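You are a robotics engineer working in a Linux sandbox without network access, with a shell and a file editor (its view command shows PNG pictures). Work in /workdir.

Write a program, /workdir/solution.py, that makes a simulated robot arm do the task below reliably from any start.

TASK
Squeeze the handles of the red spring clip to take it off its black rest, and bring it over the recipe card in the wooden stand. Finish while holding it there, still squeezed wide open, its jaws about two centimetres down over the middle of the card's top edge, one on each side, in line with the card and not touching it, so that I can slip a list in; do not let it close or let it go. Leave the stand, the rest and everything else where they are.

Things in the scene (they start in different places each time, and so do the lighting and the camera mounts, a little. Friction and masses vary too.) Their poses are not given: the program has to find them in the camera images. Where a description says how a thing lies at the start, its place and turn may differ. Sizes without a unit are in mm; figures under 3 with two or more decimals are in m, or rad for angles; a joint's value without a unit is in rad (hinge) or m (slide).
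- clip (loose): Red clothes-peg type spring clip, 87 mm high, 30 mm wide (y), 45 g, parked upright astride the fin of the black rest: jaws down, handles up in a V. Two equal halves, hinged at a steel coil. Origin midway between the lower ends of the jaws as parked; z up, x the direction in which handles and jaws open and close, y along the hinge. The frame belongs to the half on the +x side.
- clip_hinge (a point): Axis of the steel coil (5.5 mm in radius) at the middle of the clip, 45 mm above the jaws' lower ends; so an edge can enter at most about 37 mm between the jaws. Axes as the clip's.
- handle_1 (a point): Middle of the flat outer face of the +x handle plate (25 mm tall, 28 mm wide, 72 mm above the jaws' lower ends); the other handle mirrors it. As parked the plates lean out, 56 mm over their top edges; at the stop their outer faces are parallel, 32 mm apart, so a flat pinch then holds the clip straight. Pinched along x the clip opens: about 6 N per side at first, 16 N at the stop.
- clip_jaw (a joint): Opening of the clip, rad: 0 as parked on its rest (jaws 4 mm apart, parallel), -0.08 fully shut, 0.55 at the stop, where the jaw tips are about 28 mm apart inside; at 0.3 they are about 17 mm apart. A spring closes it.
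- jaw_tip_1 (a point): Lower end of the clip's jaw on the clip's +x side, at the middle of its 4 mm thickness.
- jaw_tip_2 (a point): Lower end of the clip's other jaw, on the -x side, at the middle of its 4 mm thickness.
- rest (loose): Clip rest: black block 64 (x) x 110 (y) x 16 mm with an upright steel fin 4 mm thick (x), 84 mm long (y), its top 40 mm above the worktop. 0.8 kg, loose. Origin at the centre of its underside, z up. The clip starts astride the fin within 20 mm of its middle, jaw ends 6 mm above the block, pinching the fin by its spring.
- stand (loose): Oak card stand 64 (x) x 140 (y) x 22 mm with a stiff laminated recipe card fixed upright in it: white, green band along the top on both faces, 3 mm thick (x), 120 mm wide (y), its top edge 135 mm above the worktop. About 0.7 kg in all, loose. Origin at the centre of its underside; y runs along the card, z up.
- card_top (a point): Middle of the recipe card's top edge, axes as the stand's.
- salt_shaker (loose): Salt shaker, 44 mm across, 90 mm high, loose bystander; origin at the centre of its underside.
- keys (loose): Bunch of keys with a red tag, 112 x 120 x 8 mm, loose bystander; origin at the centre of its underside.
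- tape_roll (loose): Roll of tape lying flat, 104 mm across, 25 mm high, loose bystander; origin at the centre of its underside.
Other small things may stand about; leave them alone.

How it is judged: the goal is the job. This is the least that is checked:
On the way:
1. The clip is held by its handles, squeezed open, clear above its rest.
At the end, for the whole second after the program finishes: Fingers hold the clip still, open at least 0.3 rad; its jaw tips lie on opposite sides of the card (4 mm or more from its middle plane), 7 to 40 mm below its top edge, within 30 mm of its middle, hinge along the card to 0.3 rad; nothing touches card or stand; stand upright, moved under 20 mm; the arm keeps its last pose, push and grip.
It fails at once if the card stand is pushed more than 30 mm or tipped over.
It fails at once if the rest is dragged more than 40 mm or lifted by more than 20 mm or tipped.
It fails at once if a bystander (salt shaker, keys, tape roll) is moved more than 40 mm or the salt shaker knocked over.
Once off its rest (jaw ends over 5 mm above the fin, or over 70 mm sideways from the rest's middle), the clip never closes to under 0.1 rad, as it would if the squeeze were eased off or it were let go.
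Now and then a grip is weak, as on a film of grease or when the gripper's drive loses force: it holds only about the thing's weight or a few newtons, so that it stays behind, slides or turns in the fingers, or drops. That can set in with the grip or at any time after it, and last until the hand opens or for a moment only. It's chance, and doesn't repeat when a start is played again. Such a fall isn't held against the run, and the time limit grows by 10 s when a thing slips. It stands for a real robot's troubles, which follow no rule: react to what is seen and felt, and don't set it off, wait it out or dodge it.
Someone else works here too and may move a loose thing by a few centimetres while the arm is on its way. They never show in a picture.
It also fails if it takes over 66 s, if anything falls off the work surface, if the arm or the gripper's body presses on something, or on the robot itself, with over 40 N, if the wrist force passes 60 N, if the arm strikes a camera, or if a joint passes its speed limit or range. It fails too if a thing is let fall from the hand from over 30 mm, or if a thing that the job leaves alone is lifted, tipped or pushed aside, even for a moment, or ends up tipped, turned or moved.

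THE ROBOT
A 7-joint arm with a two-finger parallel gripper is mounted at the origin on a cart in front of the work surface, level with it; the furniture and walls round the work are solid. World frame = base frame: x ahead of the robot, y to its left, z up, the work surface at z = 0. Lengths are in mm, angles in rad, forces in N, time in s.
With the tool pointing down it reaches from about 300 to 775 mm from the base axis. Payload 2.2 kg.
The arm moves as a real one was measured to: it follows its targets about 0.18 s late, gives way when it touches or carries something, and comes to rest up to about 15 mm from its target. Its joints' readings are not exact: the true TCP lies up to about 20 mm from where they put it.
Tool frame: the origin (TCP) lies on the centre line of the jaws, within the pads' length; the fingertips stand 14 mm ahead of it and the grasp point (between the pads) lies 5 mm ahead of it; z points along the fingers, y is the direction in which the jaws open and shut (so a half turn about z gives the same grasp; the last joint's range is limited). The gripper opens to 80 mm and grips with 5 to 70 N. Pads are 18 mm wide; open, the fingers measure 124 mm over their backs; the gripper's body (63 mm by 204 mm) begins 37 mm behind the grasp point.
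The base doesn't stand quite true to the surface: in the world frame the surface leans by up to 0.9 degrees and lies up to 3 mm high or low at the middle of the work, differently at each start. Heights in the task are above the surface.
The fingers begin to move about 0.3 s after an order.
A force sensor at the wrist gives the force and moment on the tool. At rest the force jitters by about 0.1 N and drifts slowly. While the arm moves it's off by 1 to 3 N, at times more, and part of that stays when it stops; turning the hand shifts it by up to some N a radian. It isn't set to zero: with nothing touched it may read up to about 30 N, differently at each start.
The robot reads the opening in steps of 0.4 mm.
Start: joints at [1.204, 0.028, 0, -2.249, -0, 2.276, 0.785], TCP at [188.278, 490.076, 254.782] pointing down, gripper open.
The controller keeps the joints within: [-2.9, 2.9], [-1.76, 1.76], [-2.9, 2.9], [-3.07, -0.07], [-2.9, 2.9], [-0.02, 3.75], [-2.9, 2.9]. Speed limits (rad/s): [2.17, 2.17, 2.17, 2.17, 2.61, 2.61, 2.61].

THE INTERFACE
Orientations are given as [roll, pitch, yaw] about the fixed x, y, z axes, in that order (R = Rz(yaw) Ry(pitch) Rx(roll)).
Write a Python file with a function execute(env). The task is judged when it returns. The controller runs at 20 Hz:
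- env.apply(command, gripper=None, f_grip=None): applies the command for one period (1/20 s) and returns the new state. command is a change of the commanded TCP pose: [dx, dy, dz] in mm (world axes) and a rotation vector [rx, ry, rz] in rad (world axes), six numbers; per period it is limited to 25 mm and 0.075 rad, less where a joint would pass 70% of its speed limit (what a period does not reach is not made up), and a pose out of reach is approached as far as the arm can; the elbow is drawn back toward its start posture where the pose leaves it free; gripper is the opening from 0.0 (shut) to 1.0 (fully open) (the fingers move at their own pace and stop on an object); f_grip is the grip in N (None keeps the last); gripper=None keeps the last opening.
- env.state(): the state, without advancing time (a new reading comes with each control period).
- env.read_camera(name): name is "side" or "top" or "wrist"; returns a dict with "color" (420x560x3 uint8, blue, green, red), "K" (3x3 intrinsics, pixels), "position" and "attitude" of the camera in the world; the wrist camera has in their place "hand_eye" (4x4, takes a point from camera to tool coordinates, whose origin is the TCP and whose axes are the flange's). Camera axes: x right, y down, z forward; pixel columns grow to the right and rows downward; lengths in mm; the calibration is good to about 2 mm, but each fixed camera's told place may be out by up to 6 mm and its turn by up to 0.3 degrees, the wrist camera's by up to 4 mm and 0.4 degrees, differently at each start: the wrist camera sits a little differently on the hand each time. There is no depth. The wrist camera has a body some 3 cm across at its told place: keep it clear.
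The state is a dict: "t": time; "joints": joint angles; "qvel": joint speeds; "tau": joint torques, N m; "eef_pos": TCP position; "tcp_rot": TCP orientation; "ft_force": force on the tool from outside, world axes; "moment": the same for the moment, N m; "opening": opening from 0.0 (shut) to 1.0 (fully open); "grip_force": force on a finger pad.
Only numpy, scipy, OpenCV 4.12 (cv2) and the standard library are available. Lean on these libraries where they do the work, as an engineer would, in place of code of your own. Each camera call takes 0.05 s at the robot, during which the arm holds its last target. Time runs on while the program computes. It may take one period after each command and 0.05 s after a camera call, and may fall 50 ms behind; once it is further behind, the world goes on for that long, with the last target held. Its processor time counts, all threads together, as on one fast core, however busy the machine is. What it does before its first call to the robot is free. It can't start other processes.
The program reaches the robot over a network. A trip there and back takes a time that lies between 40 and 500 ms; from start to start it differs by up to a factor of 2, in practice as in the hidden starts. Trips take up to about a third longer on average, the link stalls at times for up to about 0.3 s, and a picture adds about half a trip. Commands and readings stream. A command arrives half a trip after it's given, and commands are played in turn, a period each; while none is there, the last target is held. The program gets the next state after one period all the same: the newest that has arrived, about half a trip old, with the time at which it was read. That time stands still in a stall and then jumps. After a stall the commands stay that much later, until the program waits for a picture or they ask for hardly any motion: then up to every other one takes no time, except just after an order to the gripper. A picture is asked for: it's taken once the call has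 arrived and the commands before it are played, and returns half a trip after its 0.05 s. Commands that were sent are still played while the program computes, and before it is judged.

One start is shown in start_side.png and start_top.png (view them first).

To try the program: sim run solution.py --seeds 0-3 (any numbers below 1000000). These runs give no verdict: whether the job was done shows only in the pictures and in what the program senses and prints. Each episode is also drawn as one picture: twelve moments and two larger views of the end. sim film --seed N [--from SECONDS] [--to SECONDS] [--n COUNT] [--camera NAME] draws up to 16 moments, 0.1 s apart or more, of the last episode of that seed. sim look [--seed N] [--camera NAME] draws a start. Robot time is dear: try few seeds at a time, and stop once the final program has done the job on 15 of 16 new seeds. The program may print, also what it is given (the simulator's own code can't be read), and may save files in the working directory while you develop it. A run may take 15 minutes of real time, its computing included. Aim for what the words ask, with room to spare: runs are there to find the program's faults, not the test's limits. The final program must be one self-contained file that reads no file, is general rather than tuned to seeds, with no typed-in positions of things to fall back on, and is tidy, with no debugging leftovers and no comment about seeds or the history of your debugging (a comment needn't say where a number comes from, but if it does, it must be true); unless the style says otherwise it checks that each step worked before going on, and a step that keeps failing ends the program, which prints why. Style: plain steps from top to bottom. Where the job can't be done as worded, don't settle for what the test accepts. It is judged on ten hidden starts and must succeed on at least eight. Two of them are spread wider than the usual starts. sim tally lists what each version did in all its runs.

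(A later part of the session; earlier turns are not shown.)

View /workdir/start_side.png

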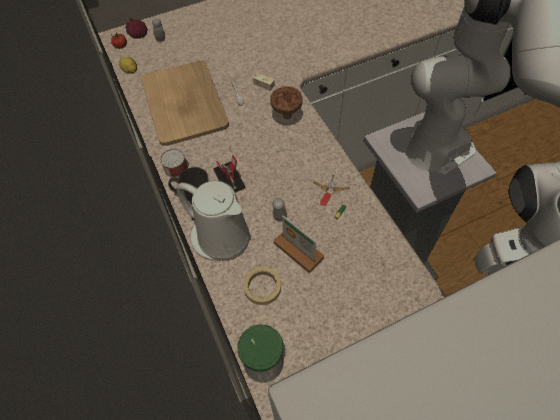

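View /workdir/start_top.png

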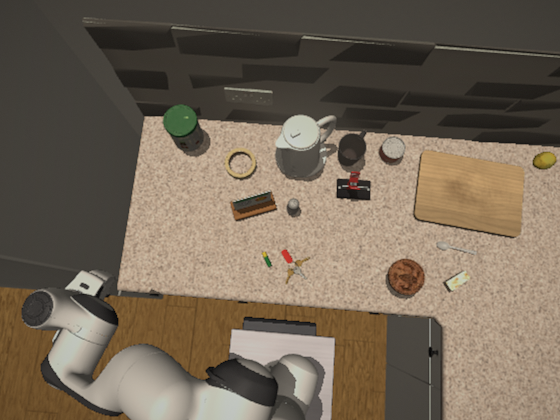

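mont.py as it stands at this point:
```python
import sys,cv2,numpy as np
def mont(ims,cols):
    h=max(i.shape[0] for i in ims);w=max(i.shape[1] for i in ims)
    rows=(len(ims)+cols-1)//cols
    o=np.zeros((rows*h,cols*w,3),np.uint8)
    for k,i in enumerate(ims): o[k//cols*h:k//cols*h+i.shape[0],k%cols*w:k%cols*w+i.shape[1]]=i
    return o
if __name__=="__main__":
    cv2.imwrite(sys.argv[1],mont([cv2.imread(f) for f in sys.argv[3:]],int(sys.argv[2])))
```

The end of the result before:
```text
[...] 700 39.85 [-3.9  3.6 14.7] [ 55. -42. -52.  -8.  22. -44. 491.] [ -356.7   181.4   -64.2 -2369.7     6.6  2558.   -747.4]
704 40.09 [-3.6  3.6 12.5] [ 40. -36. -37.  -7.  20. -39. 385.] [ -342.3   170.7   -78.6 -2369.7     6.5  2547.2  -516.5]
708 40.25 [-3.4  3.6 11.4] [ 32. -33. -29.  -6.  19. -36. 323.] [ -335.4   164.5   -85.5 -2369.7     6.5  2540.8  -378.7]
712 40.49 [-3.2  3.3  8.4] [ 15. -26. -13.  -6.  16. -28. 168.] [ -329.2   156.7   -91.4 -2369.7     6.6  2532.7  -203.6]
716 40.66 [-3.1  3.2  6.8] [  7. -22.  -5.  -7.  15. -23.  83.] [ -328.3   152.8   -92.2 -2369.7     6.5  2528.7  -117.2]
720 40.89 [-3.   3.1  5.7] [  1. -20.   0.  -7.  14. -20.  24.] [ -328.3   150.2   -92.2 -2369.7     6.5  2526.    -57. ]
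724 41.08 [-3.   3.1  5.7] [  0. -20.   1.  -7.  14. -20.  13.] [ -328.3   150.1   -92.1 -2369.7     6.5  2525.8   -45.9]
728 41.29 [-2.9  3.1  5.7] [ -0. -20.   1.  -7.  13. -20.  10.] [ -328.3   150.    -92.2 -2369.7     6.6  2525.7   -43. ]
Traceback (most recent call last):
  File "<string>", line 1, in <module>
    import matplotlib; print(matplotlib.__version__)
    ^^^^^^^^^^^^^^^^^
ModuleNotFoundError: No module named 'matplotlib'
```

```bash
cd /workdir; mkdir -p looks; time (for s in $(seq 0 35); do for c in top side; do f=$(sim look --seed $s --camera $c | awk '{print $2}'); mv $f looks/${c}_$s.png; done; done); python3 -c "
import cv2
from mont import mont
cv2.imwrite('m1.png',mont([cv2.imread(f'looks/top_{s}.png')[95:325,110:470] for s in range(6,36)],5))"
```

View /workdir/m1.png

```text

real	2m25.281s
user	0m2.660s
sys	0m0.603s
```

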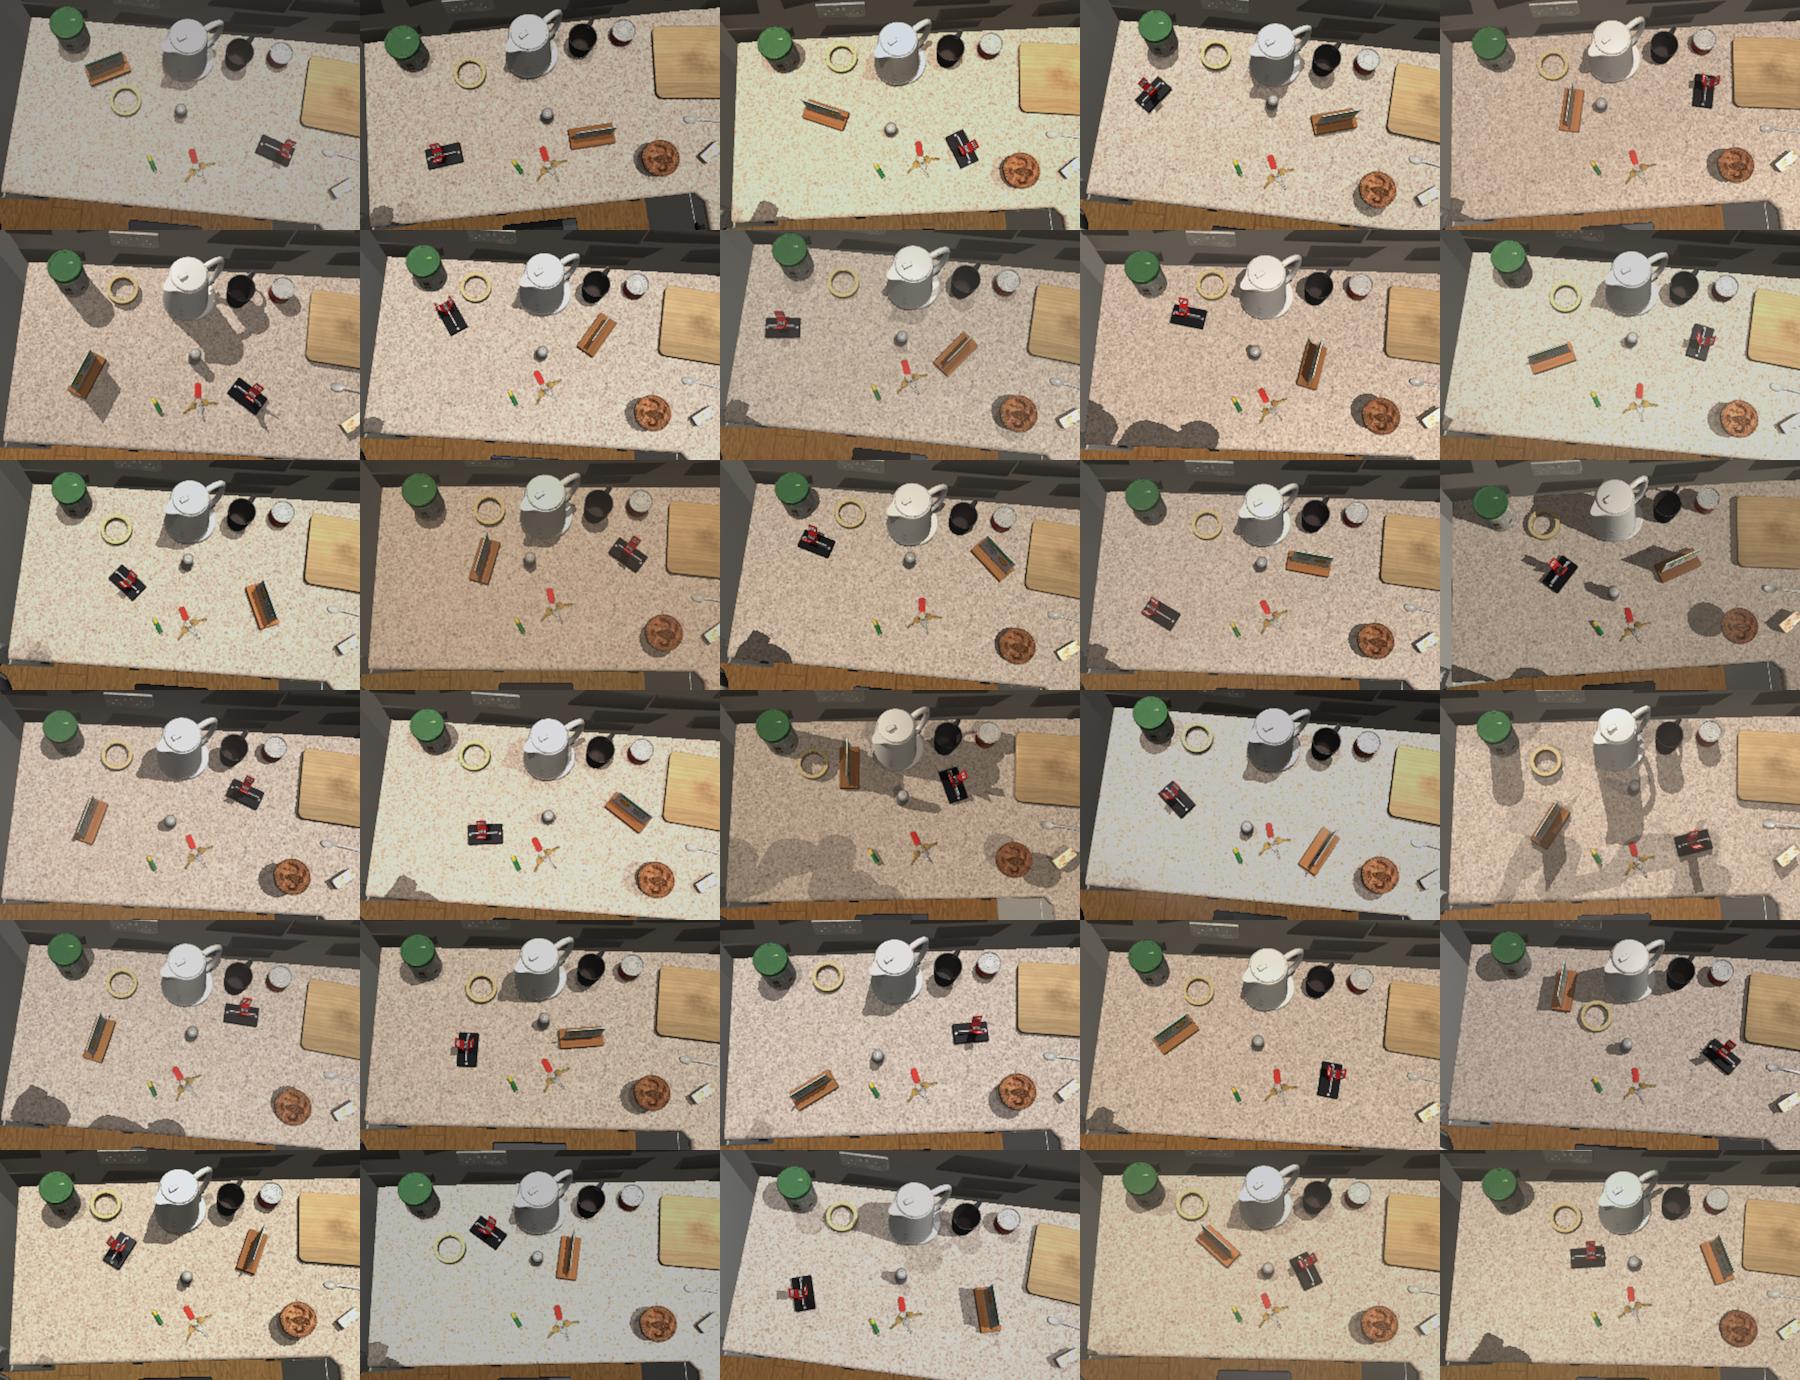

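```bash
cd /workdir; cat > a2.py <<'E'
import pickle,numpy as np,cv2,time
from scipy.spatial.transform import Rotation as Ro
from mont import mont
cam=pickle.load(open("d/sa.pkl","rb"))["top"]
CELL=4.0
AREA=(280,830,-450,520)
def plan_view(c,z):
    R=Ro.from_euler("xyz",c["attitude"]).as_matrix()
    M=np.array([[CELL,0,AREA[0]],[0,CELL,AREA[2]],[0,0,z]],float)-np.outer(c["position"],[0,0,1])
    return cv2.warpPerspective(c["color"],c["K"]@R.T@M,(int((AREA[1]-AREA[0])/CELL),int((AREA[3]-AREA[2])/CELL)),flags=cv2.WARP_INVERSE_MAP|cv2.INTER_LINEAR)
def feats(im):
    L=np.log(im.astype(np.float32)+8); L-=np.median(L.reshape(-1,3),0)
    b,g,r=cv2.split(L)
    red=np.clip(((r-g)-np.maximum(g-b,0)*1.0-.15)/.25,0,1)
    oak=np.clip((np.minimum((r-g)*1.2,(g-b))-.08)/.15,0,1)
    dark=np.clip((-g-.2)/.6,0,1)
    return red,oak,dark
def search(f,L,W,gate,wr):
    u,v=np.meshgrid(*[np.arange(-25,26)*CELL]*2);best=[]
    for a in np.arange(0,np.pi,np.pi/24):
        d=np.maximum(abs(u*np.cos(a)+v*np.sin(a))-L/2,abs(v*np.cos(a)-u*np.sin(a))-W/2)
        i=d<0;r=(d>2)&(d<18)
        best.append(cv2.filter2D(f,-1,(i/i.sum()-wr*r/r.sum()).astype(np.float32))*gate)
    best=np.array(best);k,y,x=np.unravel_index(best.argmax(),best.shape)
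    m=best.max(0);s=m[y,x];cv2.circle(m,(int(x),int(y)),22,0,-1)
    return x,y,k*np.pi/24,s,m.max()
ims=[]
for s in range(36):
    c=dict(cam,color=cv2.imread(f"looks/top_{s}.png"));t=time.process_time()
    im=plan_view(c,20);red,oak,dark=feats(im)
    gate=np.clip(cv2.blur(red,(17,17))/.06,0,1)
    A=search(dark,110,64,gate,1.);B=search(oak,140,64,1,2.)
    print(s,np.round(A,2),np.round(B,2),round(time.process_time()-t,3))
    o=cv2.resize(im,None,fx=1.5,fy=1.5)
    for (x,y,a,*_),L in((A,110),(B,140)):
        cv2.polylines(o,[np.int32(cv2.boxPoints(((x*1.5,y*1.5),(L/CELL*1.5,64/CELL*1.5),np.degrees(a))))],True,(255,255,0))
    ims.append(o)
cv2.imwrite("m1.png",mont(ims,9))
E
python3 a2.py
```

View /workdir/m1.png

```text
0 [46.   61.    1.96  0.85  0.26] [8.20e+01 1.72e+02 1.70e+00 5.60e-01 1.20e-01] 0.167
1 [ 49.   169.     1.96   0.85   0.55] [61.   57.    1.05  0.56  0.08] 0.163
2 [63.   79.    0.    0.84  0.29] [ 60.   202.     1.18   0.75   0.31] 0.158
3 [ 84.   154.     0.26   0.85   0.22] [76.   58.    1.05  0.57  0.31] 0.158
4 [79.   64.    1.18  0.87  0.26] [ 89.   160.     2.49   0.59   0.31] 0.16
5 [ 36.   188.     1.96   0.85   0.31] [73.   55.    3.01  0.59  0.32] 0.145
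6 [43.   42.    1.18  0.82  0.26] [1.04e+02 1.76e+02 1.96e+00 5.10e-01 1.20e-01] 0.161
7 [ 34.   190.     1.83   0.85   0.42] [53.   76.    1.7   0.64  0.55] 0.158
8 [44.   68.    0.52  0.83  0.57] [ 67.   176.     1.31   0.61   0.31] 0.16
9 [ 82.   202.     2.49   0.82   0.32] [66.   59.    1.83  0.61  0.3 ] 0.158
10 [91.   51.    0.    0.83  0.42] [ 72.   155.     3.01   0.61   0.28] 0.149
11 [30.   64.    0.92  0.79  0.4 ] [4.20e+01 1.87e+02 2.62e+00 5.50e-01 9.00e-02] 0.152
12 [ 89.   189.     0.52   0.84   0.27] [79.   72.    2.49  0.81  0.31] 0.126
13 [ 79.   211.     1.57   0.81   0.24] [63.   73.    2.36  0.76  0.26] 0.148
14 [ 90.   175.     1.44   0.87   0.28] [53.   76.    2.88  0.72  0.3 ] 0.135
15 [74.   54.    2.88  0.8   0.27] [ 56.   170.     1.96   0.49   0.34] 0.126
16 [ 61.   158.     0.79   0.84   0.3 ] [47.   53.    0.39  0.56  0.16] 0.122
17 [88.   47.    0.92  0.8   0.3 ] [ 79.   161.     2.88   0.51   0.21] 0.128
18 [ 92.   185.     1.18   0.85   0.27] [84.   44.    0.79  0.57  0.31] 0.127
19 [ 35.   193.     1.05   0.8    0.25] [78.   79.    1.31  0.56  0.31] 0.141
20 [ 68.   165.     2.49   0.78   0.39] [79.   71.    2.09  0.47  0.15] 0.175
21 [79.   66.    1.18  0.81  0.34] [ 53.   186.     2.88   0.47   0.3 ] 0.163
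22 [ 44.   159.     1.7    0.83   0.23] [65.   48.    0.92  0.55  0.31] 0.167
23 [87.   75.    0.39  0.75  0.23] [ 98.   158.     0.     0.76   0.29] 0.165
24 [ 71.   183.     0.79   0.88   0.32] [34.   70.    2.62  0.75  0.38] 0.152
25 [41.   59.    1.83  0.77  0.28] [5.00e+01 1.71e+02 2.62e+00 2.10e-01 7.00e-02] 0.129
26 [87.   68.    1.44  0.83  0.22] [ 63.   180.     2.88   0.54   0.28] 0.134
27 [ 55.   173.     0.     0.87   0.33] [68.   85.    1.7   0.54  0.31] 0.126
28 [73.   61.    1.7   0.8   0.32] [ 23.   181.     2.09   0.55   0.31] 0.145
29 [35.   62.    3.01  0.83  0.23] [6.60e+01 1.83e+02 2.23e+00 5.60e-01 1.00e-01] 0.166
30 [55.   38.    0.79  0.78  0.39] [1.04e+02 1.63e+02 3.01e+00 5.90e-01 1.60e-01] 0.163
31 [ 78.   165.     2.62   0.84   0.37] [82.   60.    2.88  0.7   0.31] 0.164
32 [ 94.   159.     0.92   0.85   0.27] [76.   94.    3.01  0.79  0.32] 0.165
33 [ 43.   192.     0.26   0.83   0.29] [36.   50.    0.26  0.57  0.12] 0.165
34 [65.   81.    0.52  0.77  0.19] [ 83.   151.     0.92   0.46   0.2 ] 0.17
35 [ 74.   142.     1.7    0.82   0.23] [74.   41.    0.39  0.52  0.2 ] 0.163
```

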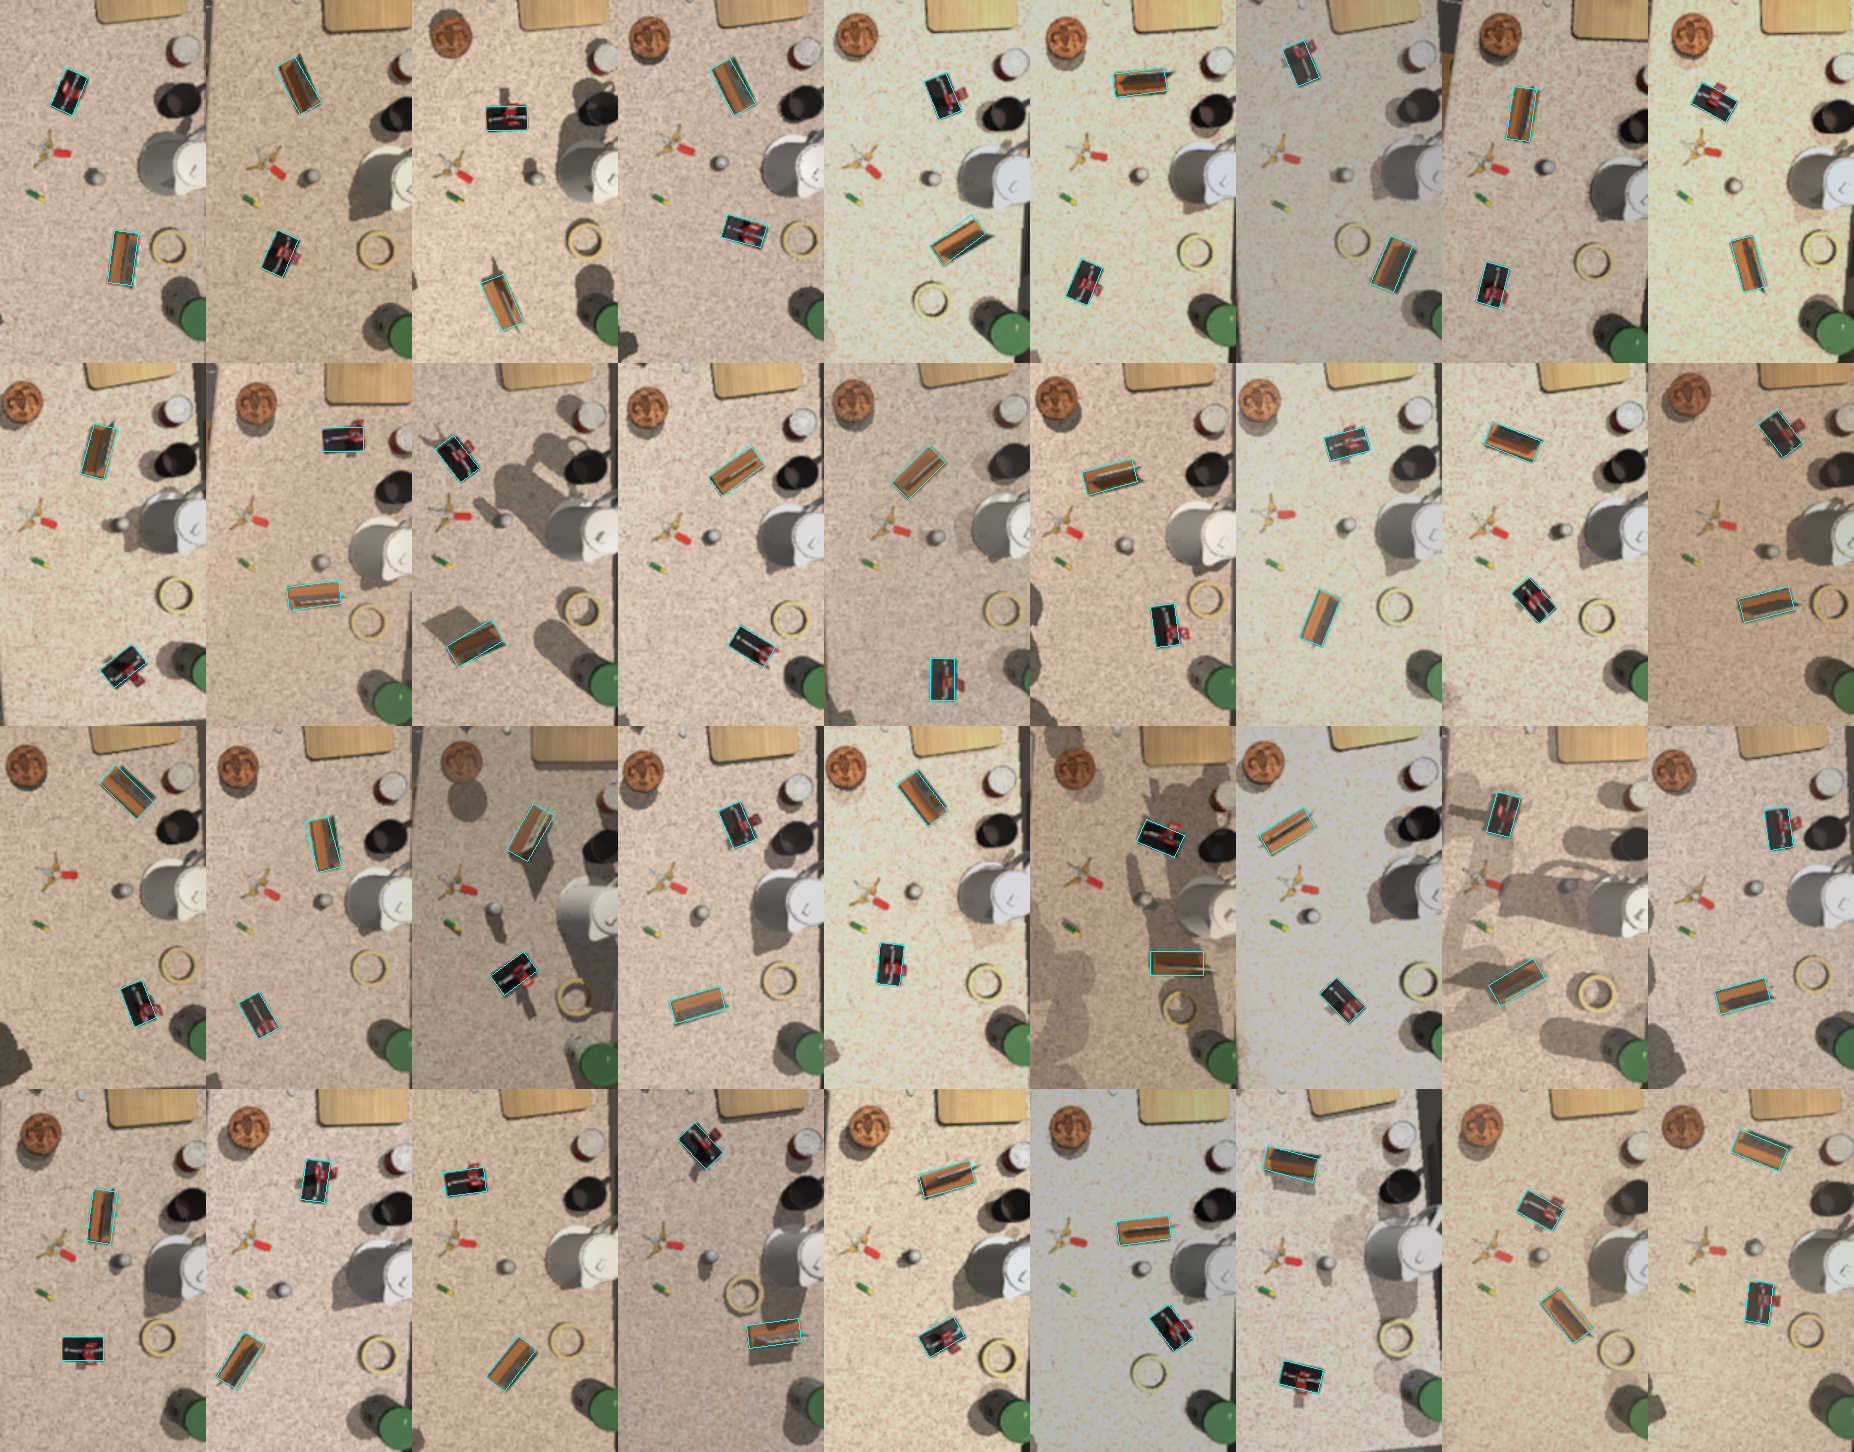

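```bash
cd /workdir; python3 -c "
import pickle,cv2
from mont import mont
log,shots=pickle.load(open('d/p1.pkl','rb'))
S={t:c['color'] for t,c,s in shots}
z=lambda i,x,y:cv2.resize(i[y:y+220,x:x+240],None,fx=4,fy=4,interpolation=cv2.INTER_CUBIC)
cv2.imwrite('m1.png',mont([z(S['k140'],180,180),z(S['k170r'],170,160),z(S['g32'],180,200),cv2.resize(S['c240s'][90:400,230:500],None,fx=2.8,fy=2.8,interpolation=cv2.INTER_CUBIC)],2))"
for s in 1 2 3 4 5 6 13 20 23; do f=$(sim look --seed $s --camera wrist | awk '{print $2}'); mv $f looks/wrist_$s.png; done; python3 mont.py m2.png 3 looks/wrist_*.png
```

View /workdir/m1.png

View /workdir/m2.png

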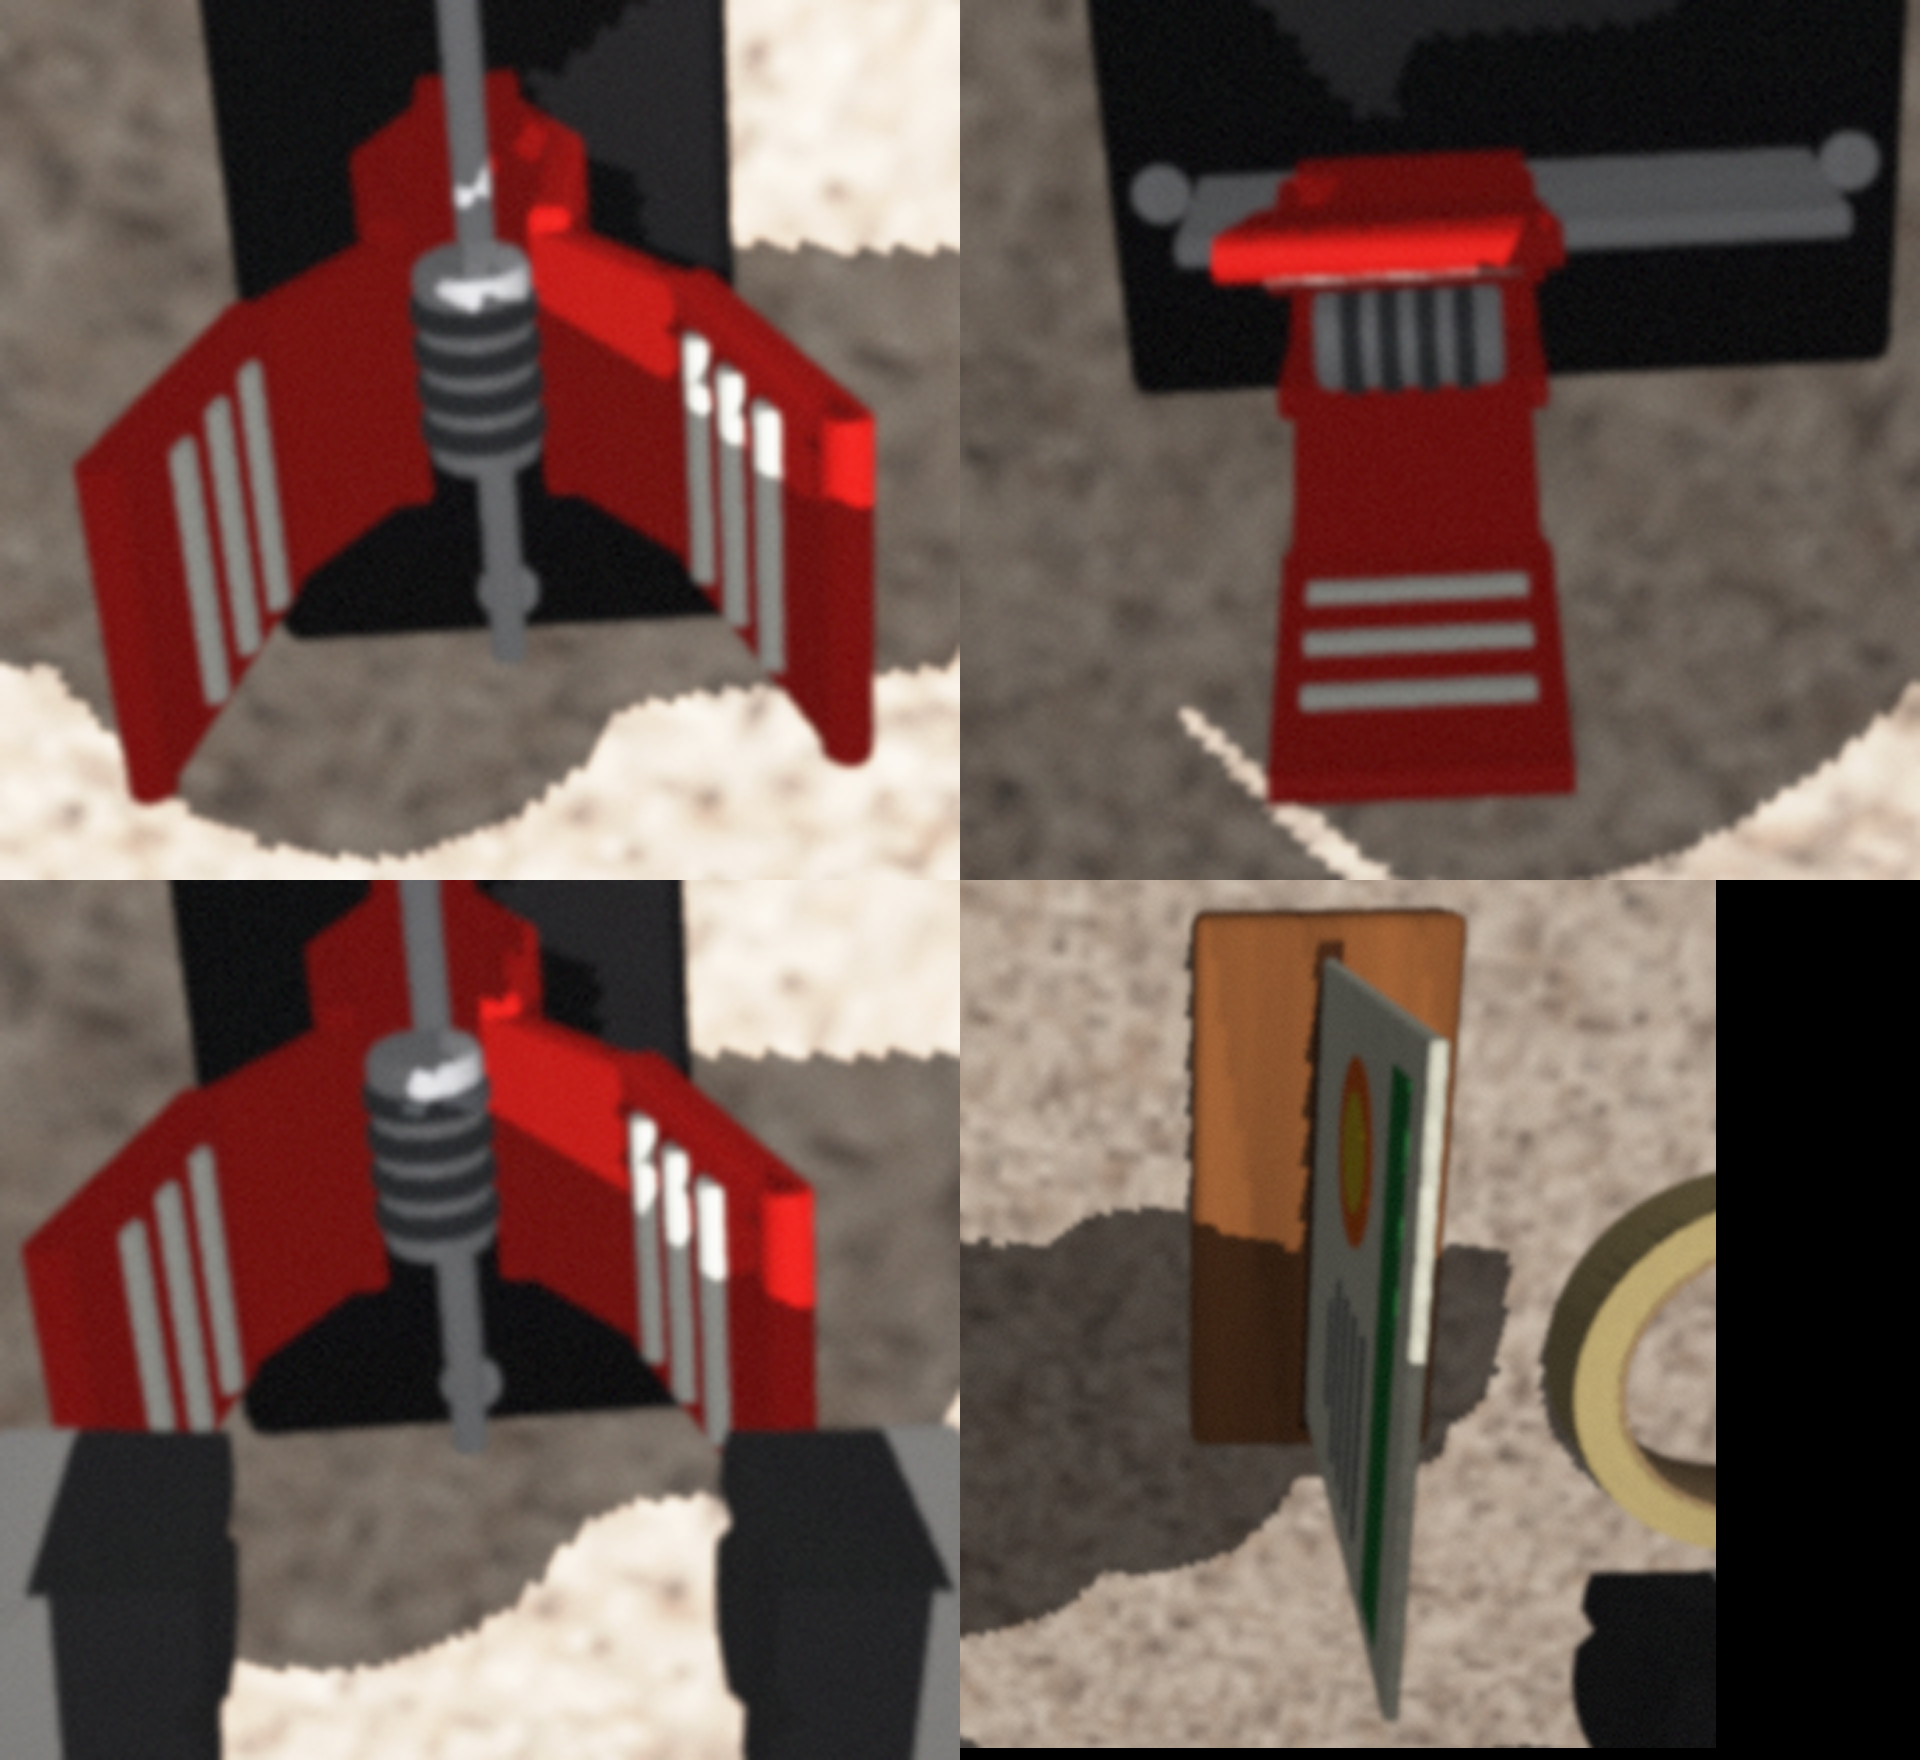

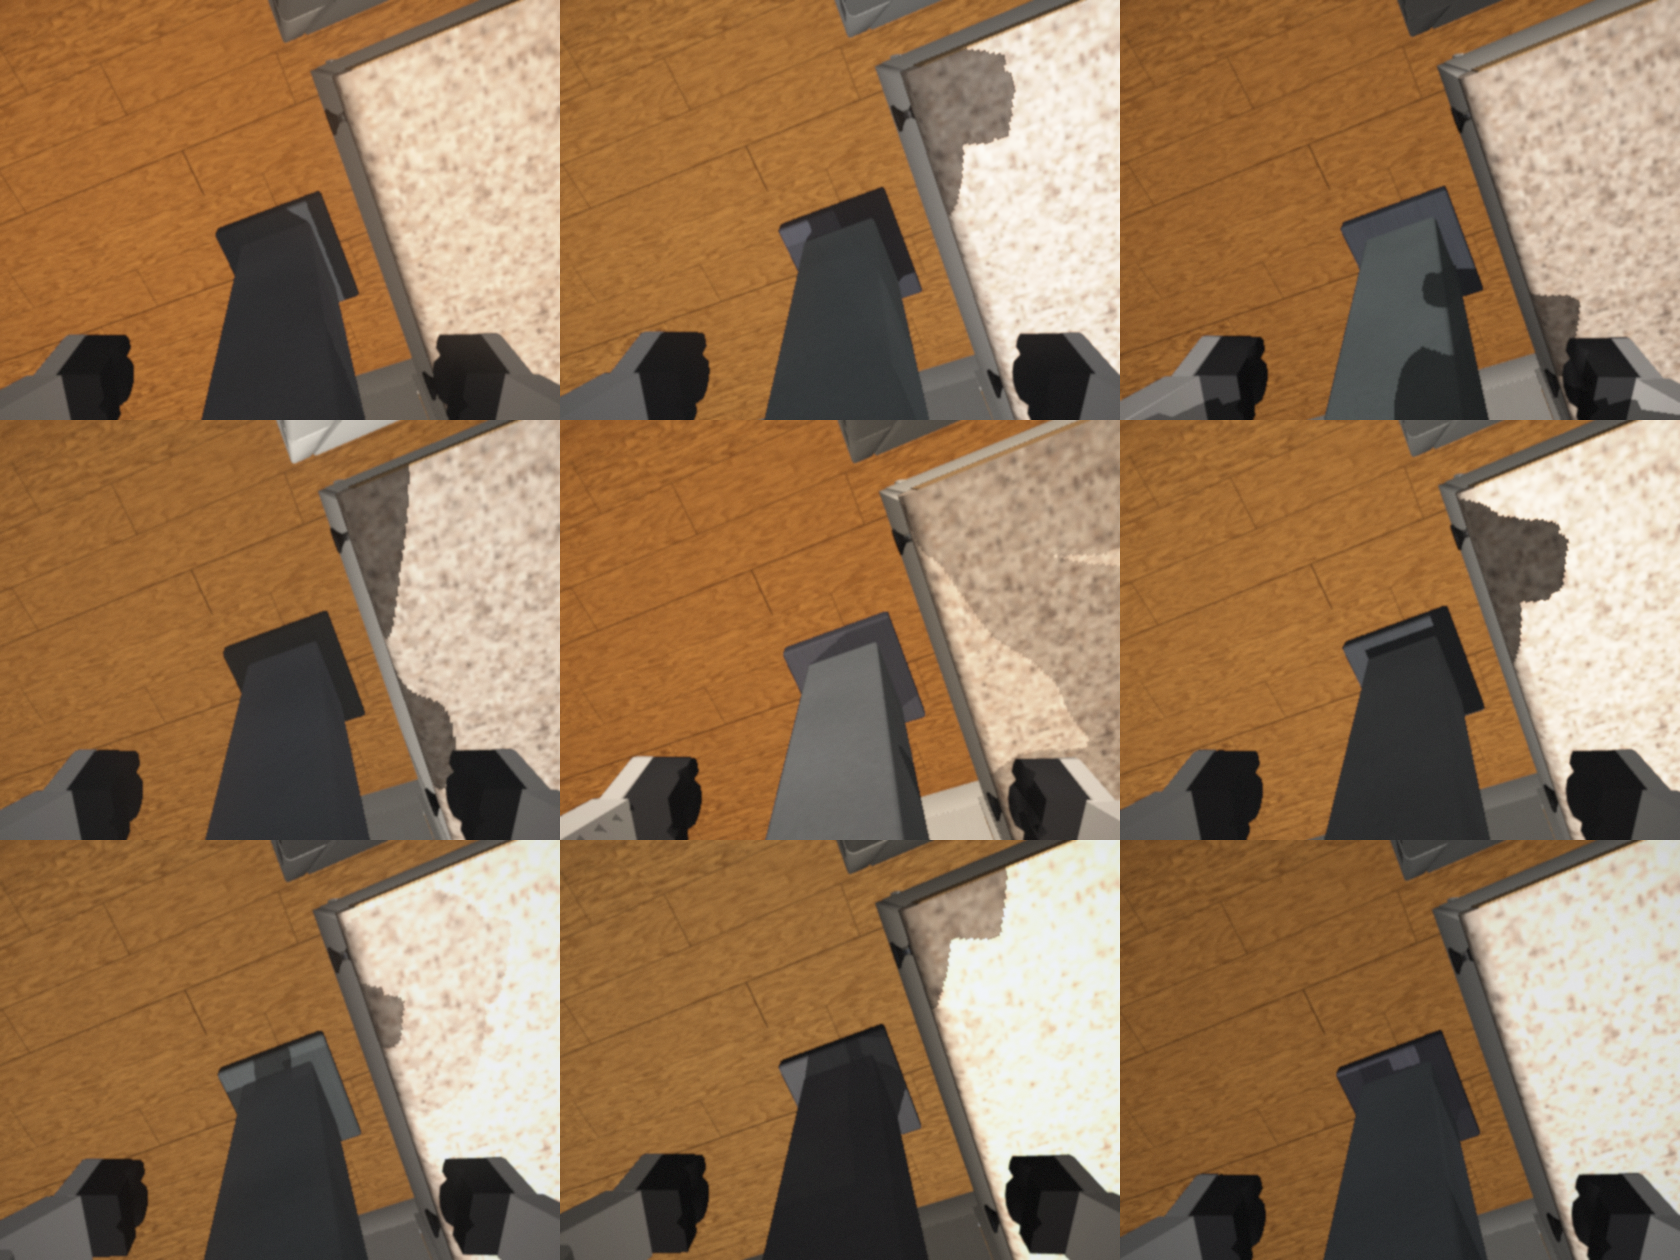

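```bash
cd /workdir; cat > lib.py <<'E'
import cv2, numpy as np
from collections import deque
from scipy.optimize import least_squares
from scipy.spatial.transform import Rotation
def frame(p=(0,0,0),rpy=(0,0,0)):
    T=np.eye(4);T[:3,:3]=Rotation.from_euler("xyz",rpy).as_matrix();T[:3,3]=p;return T
def shifted(T,d):
    T=T.copy();T[:3,3]+=d[:3];T[:3,:3]=cv2.Rodrigues(np.asarray(d[3:],float))[0]@T[:3,:3];return T
def gap(A,B):
    return np.r_[A[:3,3]-B[:3,3],Rotation.from_matrix(A[:3,:3]@B[:3,:3].T).as_rotvec()]
def project(K,T,P):
    q=(P@T[:3,:3].T+T[:3,3])@K.T;return q[:,:2]/np.maximum(q[:,2:],1)
def box(x,y,z): return np.array([(a,b,c) for a in x for b in y for c in z],float)
def pad_corners(img,K,he):
    L=np.log(img.max(2).astype(np.float32)+10);out=[]
    for side,(u,v) in zip((-1,1),project(K,np.linalg.inv(he),PADS)):
        k=np.zeros((20,36),np.float32)
        k[:6,:28]=1/168;k[6:,30:]=1/84;k[6:,:30]=0
        k[6:10,:28]-=1/112;k[6:,26:30]-=1/56
        if side>0:k=k[:,::-1].copy()
        u0,v0=int(u)-28-(30 if side<0 else 6),int(v)-28-6
        s=cv2.matchTemplate(L[v0:v0+76,u0:u0+92],k,cv2.TM_CCORR)
        _,best,_,(a,b)=cv2.minMaxLoc(s)
        out.append((u0+a+(30 if side<0 else 6)-.5,v0+b+5.5,best))
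    return np.array(out)
PADS=np.array([(9,-40,14),(9,40,14)],float)
def calib(img,K,he):
    c=pad_corners(img,K,he)
    r=least_squares(lambda d:np.r_[(project(K,np.linalg.inv(shifted(he,np.r_[d,0,0,0])),PADS)-c[:,:2]).ravel(),d/3],np.zeros(3))
    return shifted(he,np.r_[r.x,0,0,0]),r.x,c
def red_mask(img):
    b,g,r=cv2.split(img.astype(np.float32))
    core=((r>1.9*g+8)&(g<1.35*b+8)).astype(np.uint8)
    f=r-1.15*g
    return ((f>.5*cv2.dilate(f,np.ones((5,5))))&(cv2.dilate(core,np.ones((5,5)))>0)|(cv2.erode(core,np.ones((3,3)))>0)).astype(np.uint8)
A=np.linspace(0,2*np.pi,48,endpoint=False);DIRS=np.array([np.cos(A),np.sin(A)])
def hull_fit(img,K,C,T0):
    m=cv2.morphologyEx(red_mask(img),cv2.MORPH_OPEN,np.ones((3,3)))
    n,lab,st,_=cv2.connectedComponentsWithStats(cv2.dilate(m,np.ones((15,15))))
    pts=np.argwhere((lab==1+st[1:,4].argmax())&(m>0))[:,::-1];h=(pts@DIRS).max(0)+.3
    a=np.linspace(0,np.pi,7)
    P=np.vstack([box((-6,6),(-14,14),(0,))]+[box((-x,x),(-14,14),(z,)) for x,z in zip(26+2*np.cos(a),85+2*np.sin(a))])
    Ci=np.linalg.inv(C)
    r=least_squares(lambda d:np.r_[(project(K,Ci@shifted(T0,d),P)@DIRS).max(0)-h,d[3:5]/.01],np.zeros(6),loss="soft_l1",x_scale=[1,1,1,.01,.01,.01])
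    return shifted(T0,r.x),np.sqrt(np.mean(r.fun**2))
E
cat > a3.py <<'E'
import pickle,glob
from lib import *
np.set_printoptions(precision=3,suppress=True,linewidth=200)
log,shots=pickle.load(open('d/p1.pkl','rb'))
c=shots[0][1];K=c["K"];he0=c["hand_eye"]
for f in sorted(glob.glob("looks/wrist*")): print(f,*calib(cv2.imread(f),K,he0)[1:2],calib(cv2.imread(f),K,he0)[2].ravel())
for t,c,s in shots[:8]: he,d,cc=calib(c["color"],K,he0);print(t,d,cc.ravel())
for t,c,s in shots[5:]:
    T,e=hull_fit(c["color"],K,frame(s["eef_pos"],s["tcp_rot"])@he,frame((461,-206,22),(0,0,.4)))
    print(t,T[:3,3],T[:3,3]+72*T[:3,2],Rotation.from_matrix(T[:3,:3]).as_euler("xyz"),e)
E
python3 a3.py
```

```text
looks/wrist_1.png [2.165 1.485 1.308] [128.5   335.5     2.708 437.5   334.5     2.185]
looks/wrist_13.png [ 0.994 -3.106  2.315] [144.5   332.5     2.254 457.5   334.5     2.679]
looks/wrist_2.png [ 3.61  -1.644  0.366] [142.5   336.5     2.57  447.5   338.5     2.276]
looks/wrist_20.png [ 0.276 -1.323  2.06 ] [137.5   330.5     2.052 450.5   330.5     2.3  ]
looks/wrist_23.png [ 1.389 -1.546  3.842] [136.5   337.5     2.288 453.5   339.5     2.368]
looks/wrist_3.png [ 0.515 -1.323  2.144] [137.5   331.5     2.671 450.5   331.5     3.234]
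looks/wrist_4.png [-0.01  -1.15  -2.406] [142.5   319.5     2.291 443.5   319.5     2.688]
looks/wrist_5.png [-2.185 -2.148 -0.952] [143.5   314.5     2.827 450.5   316.5     3.661]
looks/wrist_6.png [ 0.876 -2.437  3.317] [140.5   335.5     2.661 456.5   335.5     3.368]
c280 [ 2.807 -2.502  1.894] [143.5   339.5     2.868 453.5   337.5     2.998]
c280b [ 2.686 -2.502  1.852] [143.5   338.5     2.865 453.5   337.5     2.964]
c240 [ 2.807 -2.502  1.894] [143.5   339.5     2.856 453.5   337.5     2.943]
c240s [ 2.807 -2.502  1.894] [143.5   339.5     2.893 453.5   337.5     2.983]
c240r [ 2.807 -2.502  1.894] [143.5   339.5     2.965 453.5   337.5     2.935]
k230 [ 2.807 -2.502  1.894] [143.5   339.5     2.97  453.5   337.5     2.913]
k170 [ 2.807 -2.502  1.894] [143.5   339.5     2.901 453.5   337.5     2.887]
k140 [ 2.927 -2.502  1.937] [143.5   339.5     2.882 453.5   338.5     2.832]
k230 [ 462.443 -204.934   25.755] [ 462.226 -205.074   97.755] [ 0.    -0.004  0.453] 0.18139584993426727
k170 [ 462.428 -202.922   28.197] [ 462.152 -203.105  100.196] [ 0.001 -0.005  0.45 ] 0.21264717333361313
k140 [ 462.488 -202.48    28.574] [ 462.051 -202.48   100.573] [-0.003 -0.005  0.452] 0.2669247847440773
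g32 [ 463.184 -206.025   18.209] [ 461.695 -202.416   90.103] [-0.054 -0.001  0.367] 4.924977350789783
g0 [ 462.175 -203.106   28.437] [ 461.841 -202.963  100.436] [-0.004 -0.003  0.452] 0.3091087392816653
k170r [ 465.701 -203.621   28.177] [ 464.299 -203.354  100.163] [-0.012 -0.016  0.455] 0.4059315241193491
```

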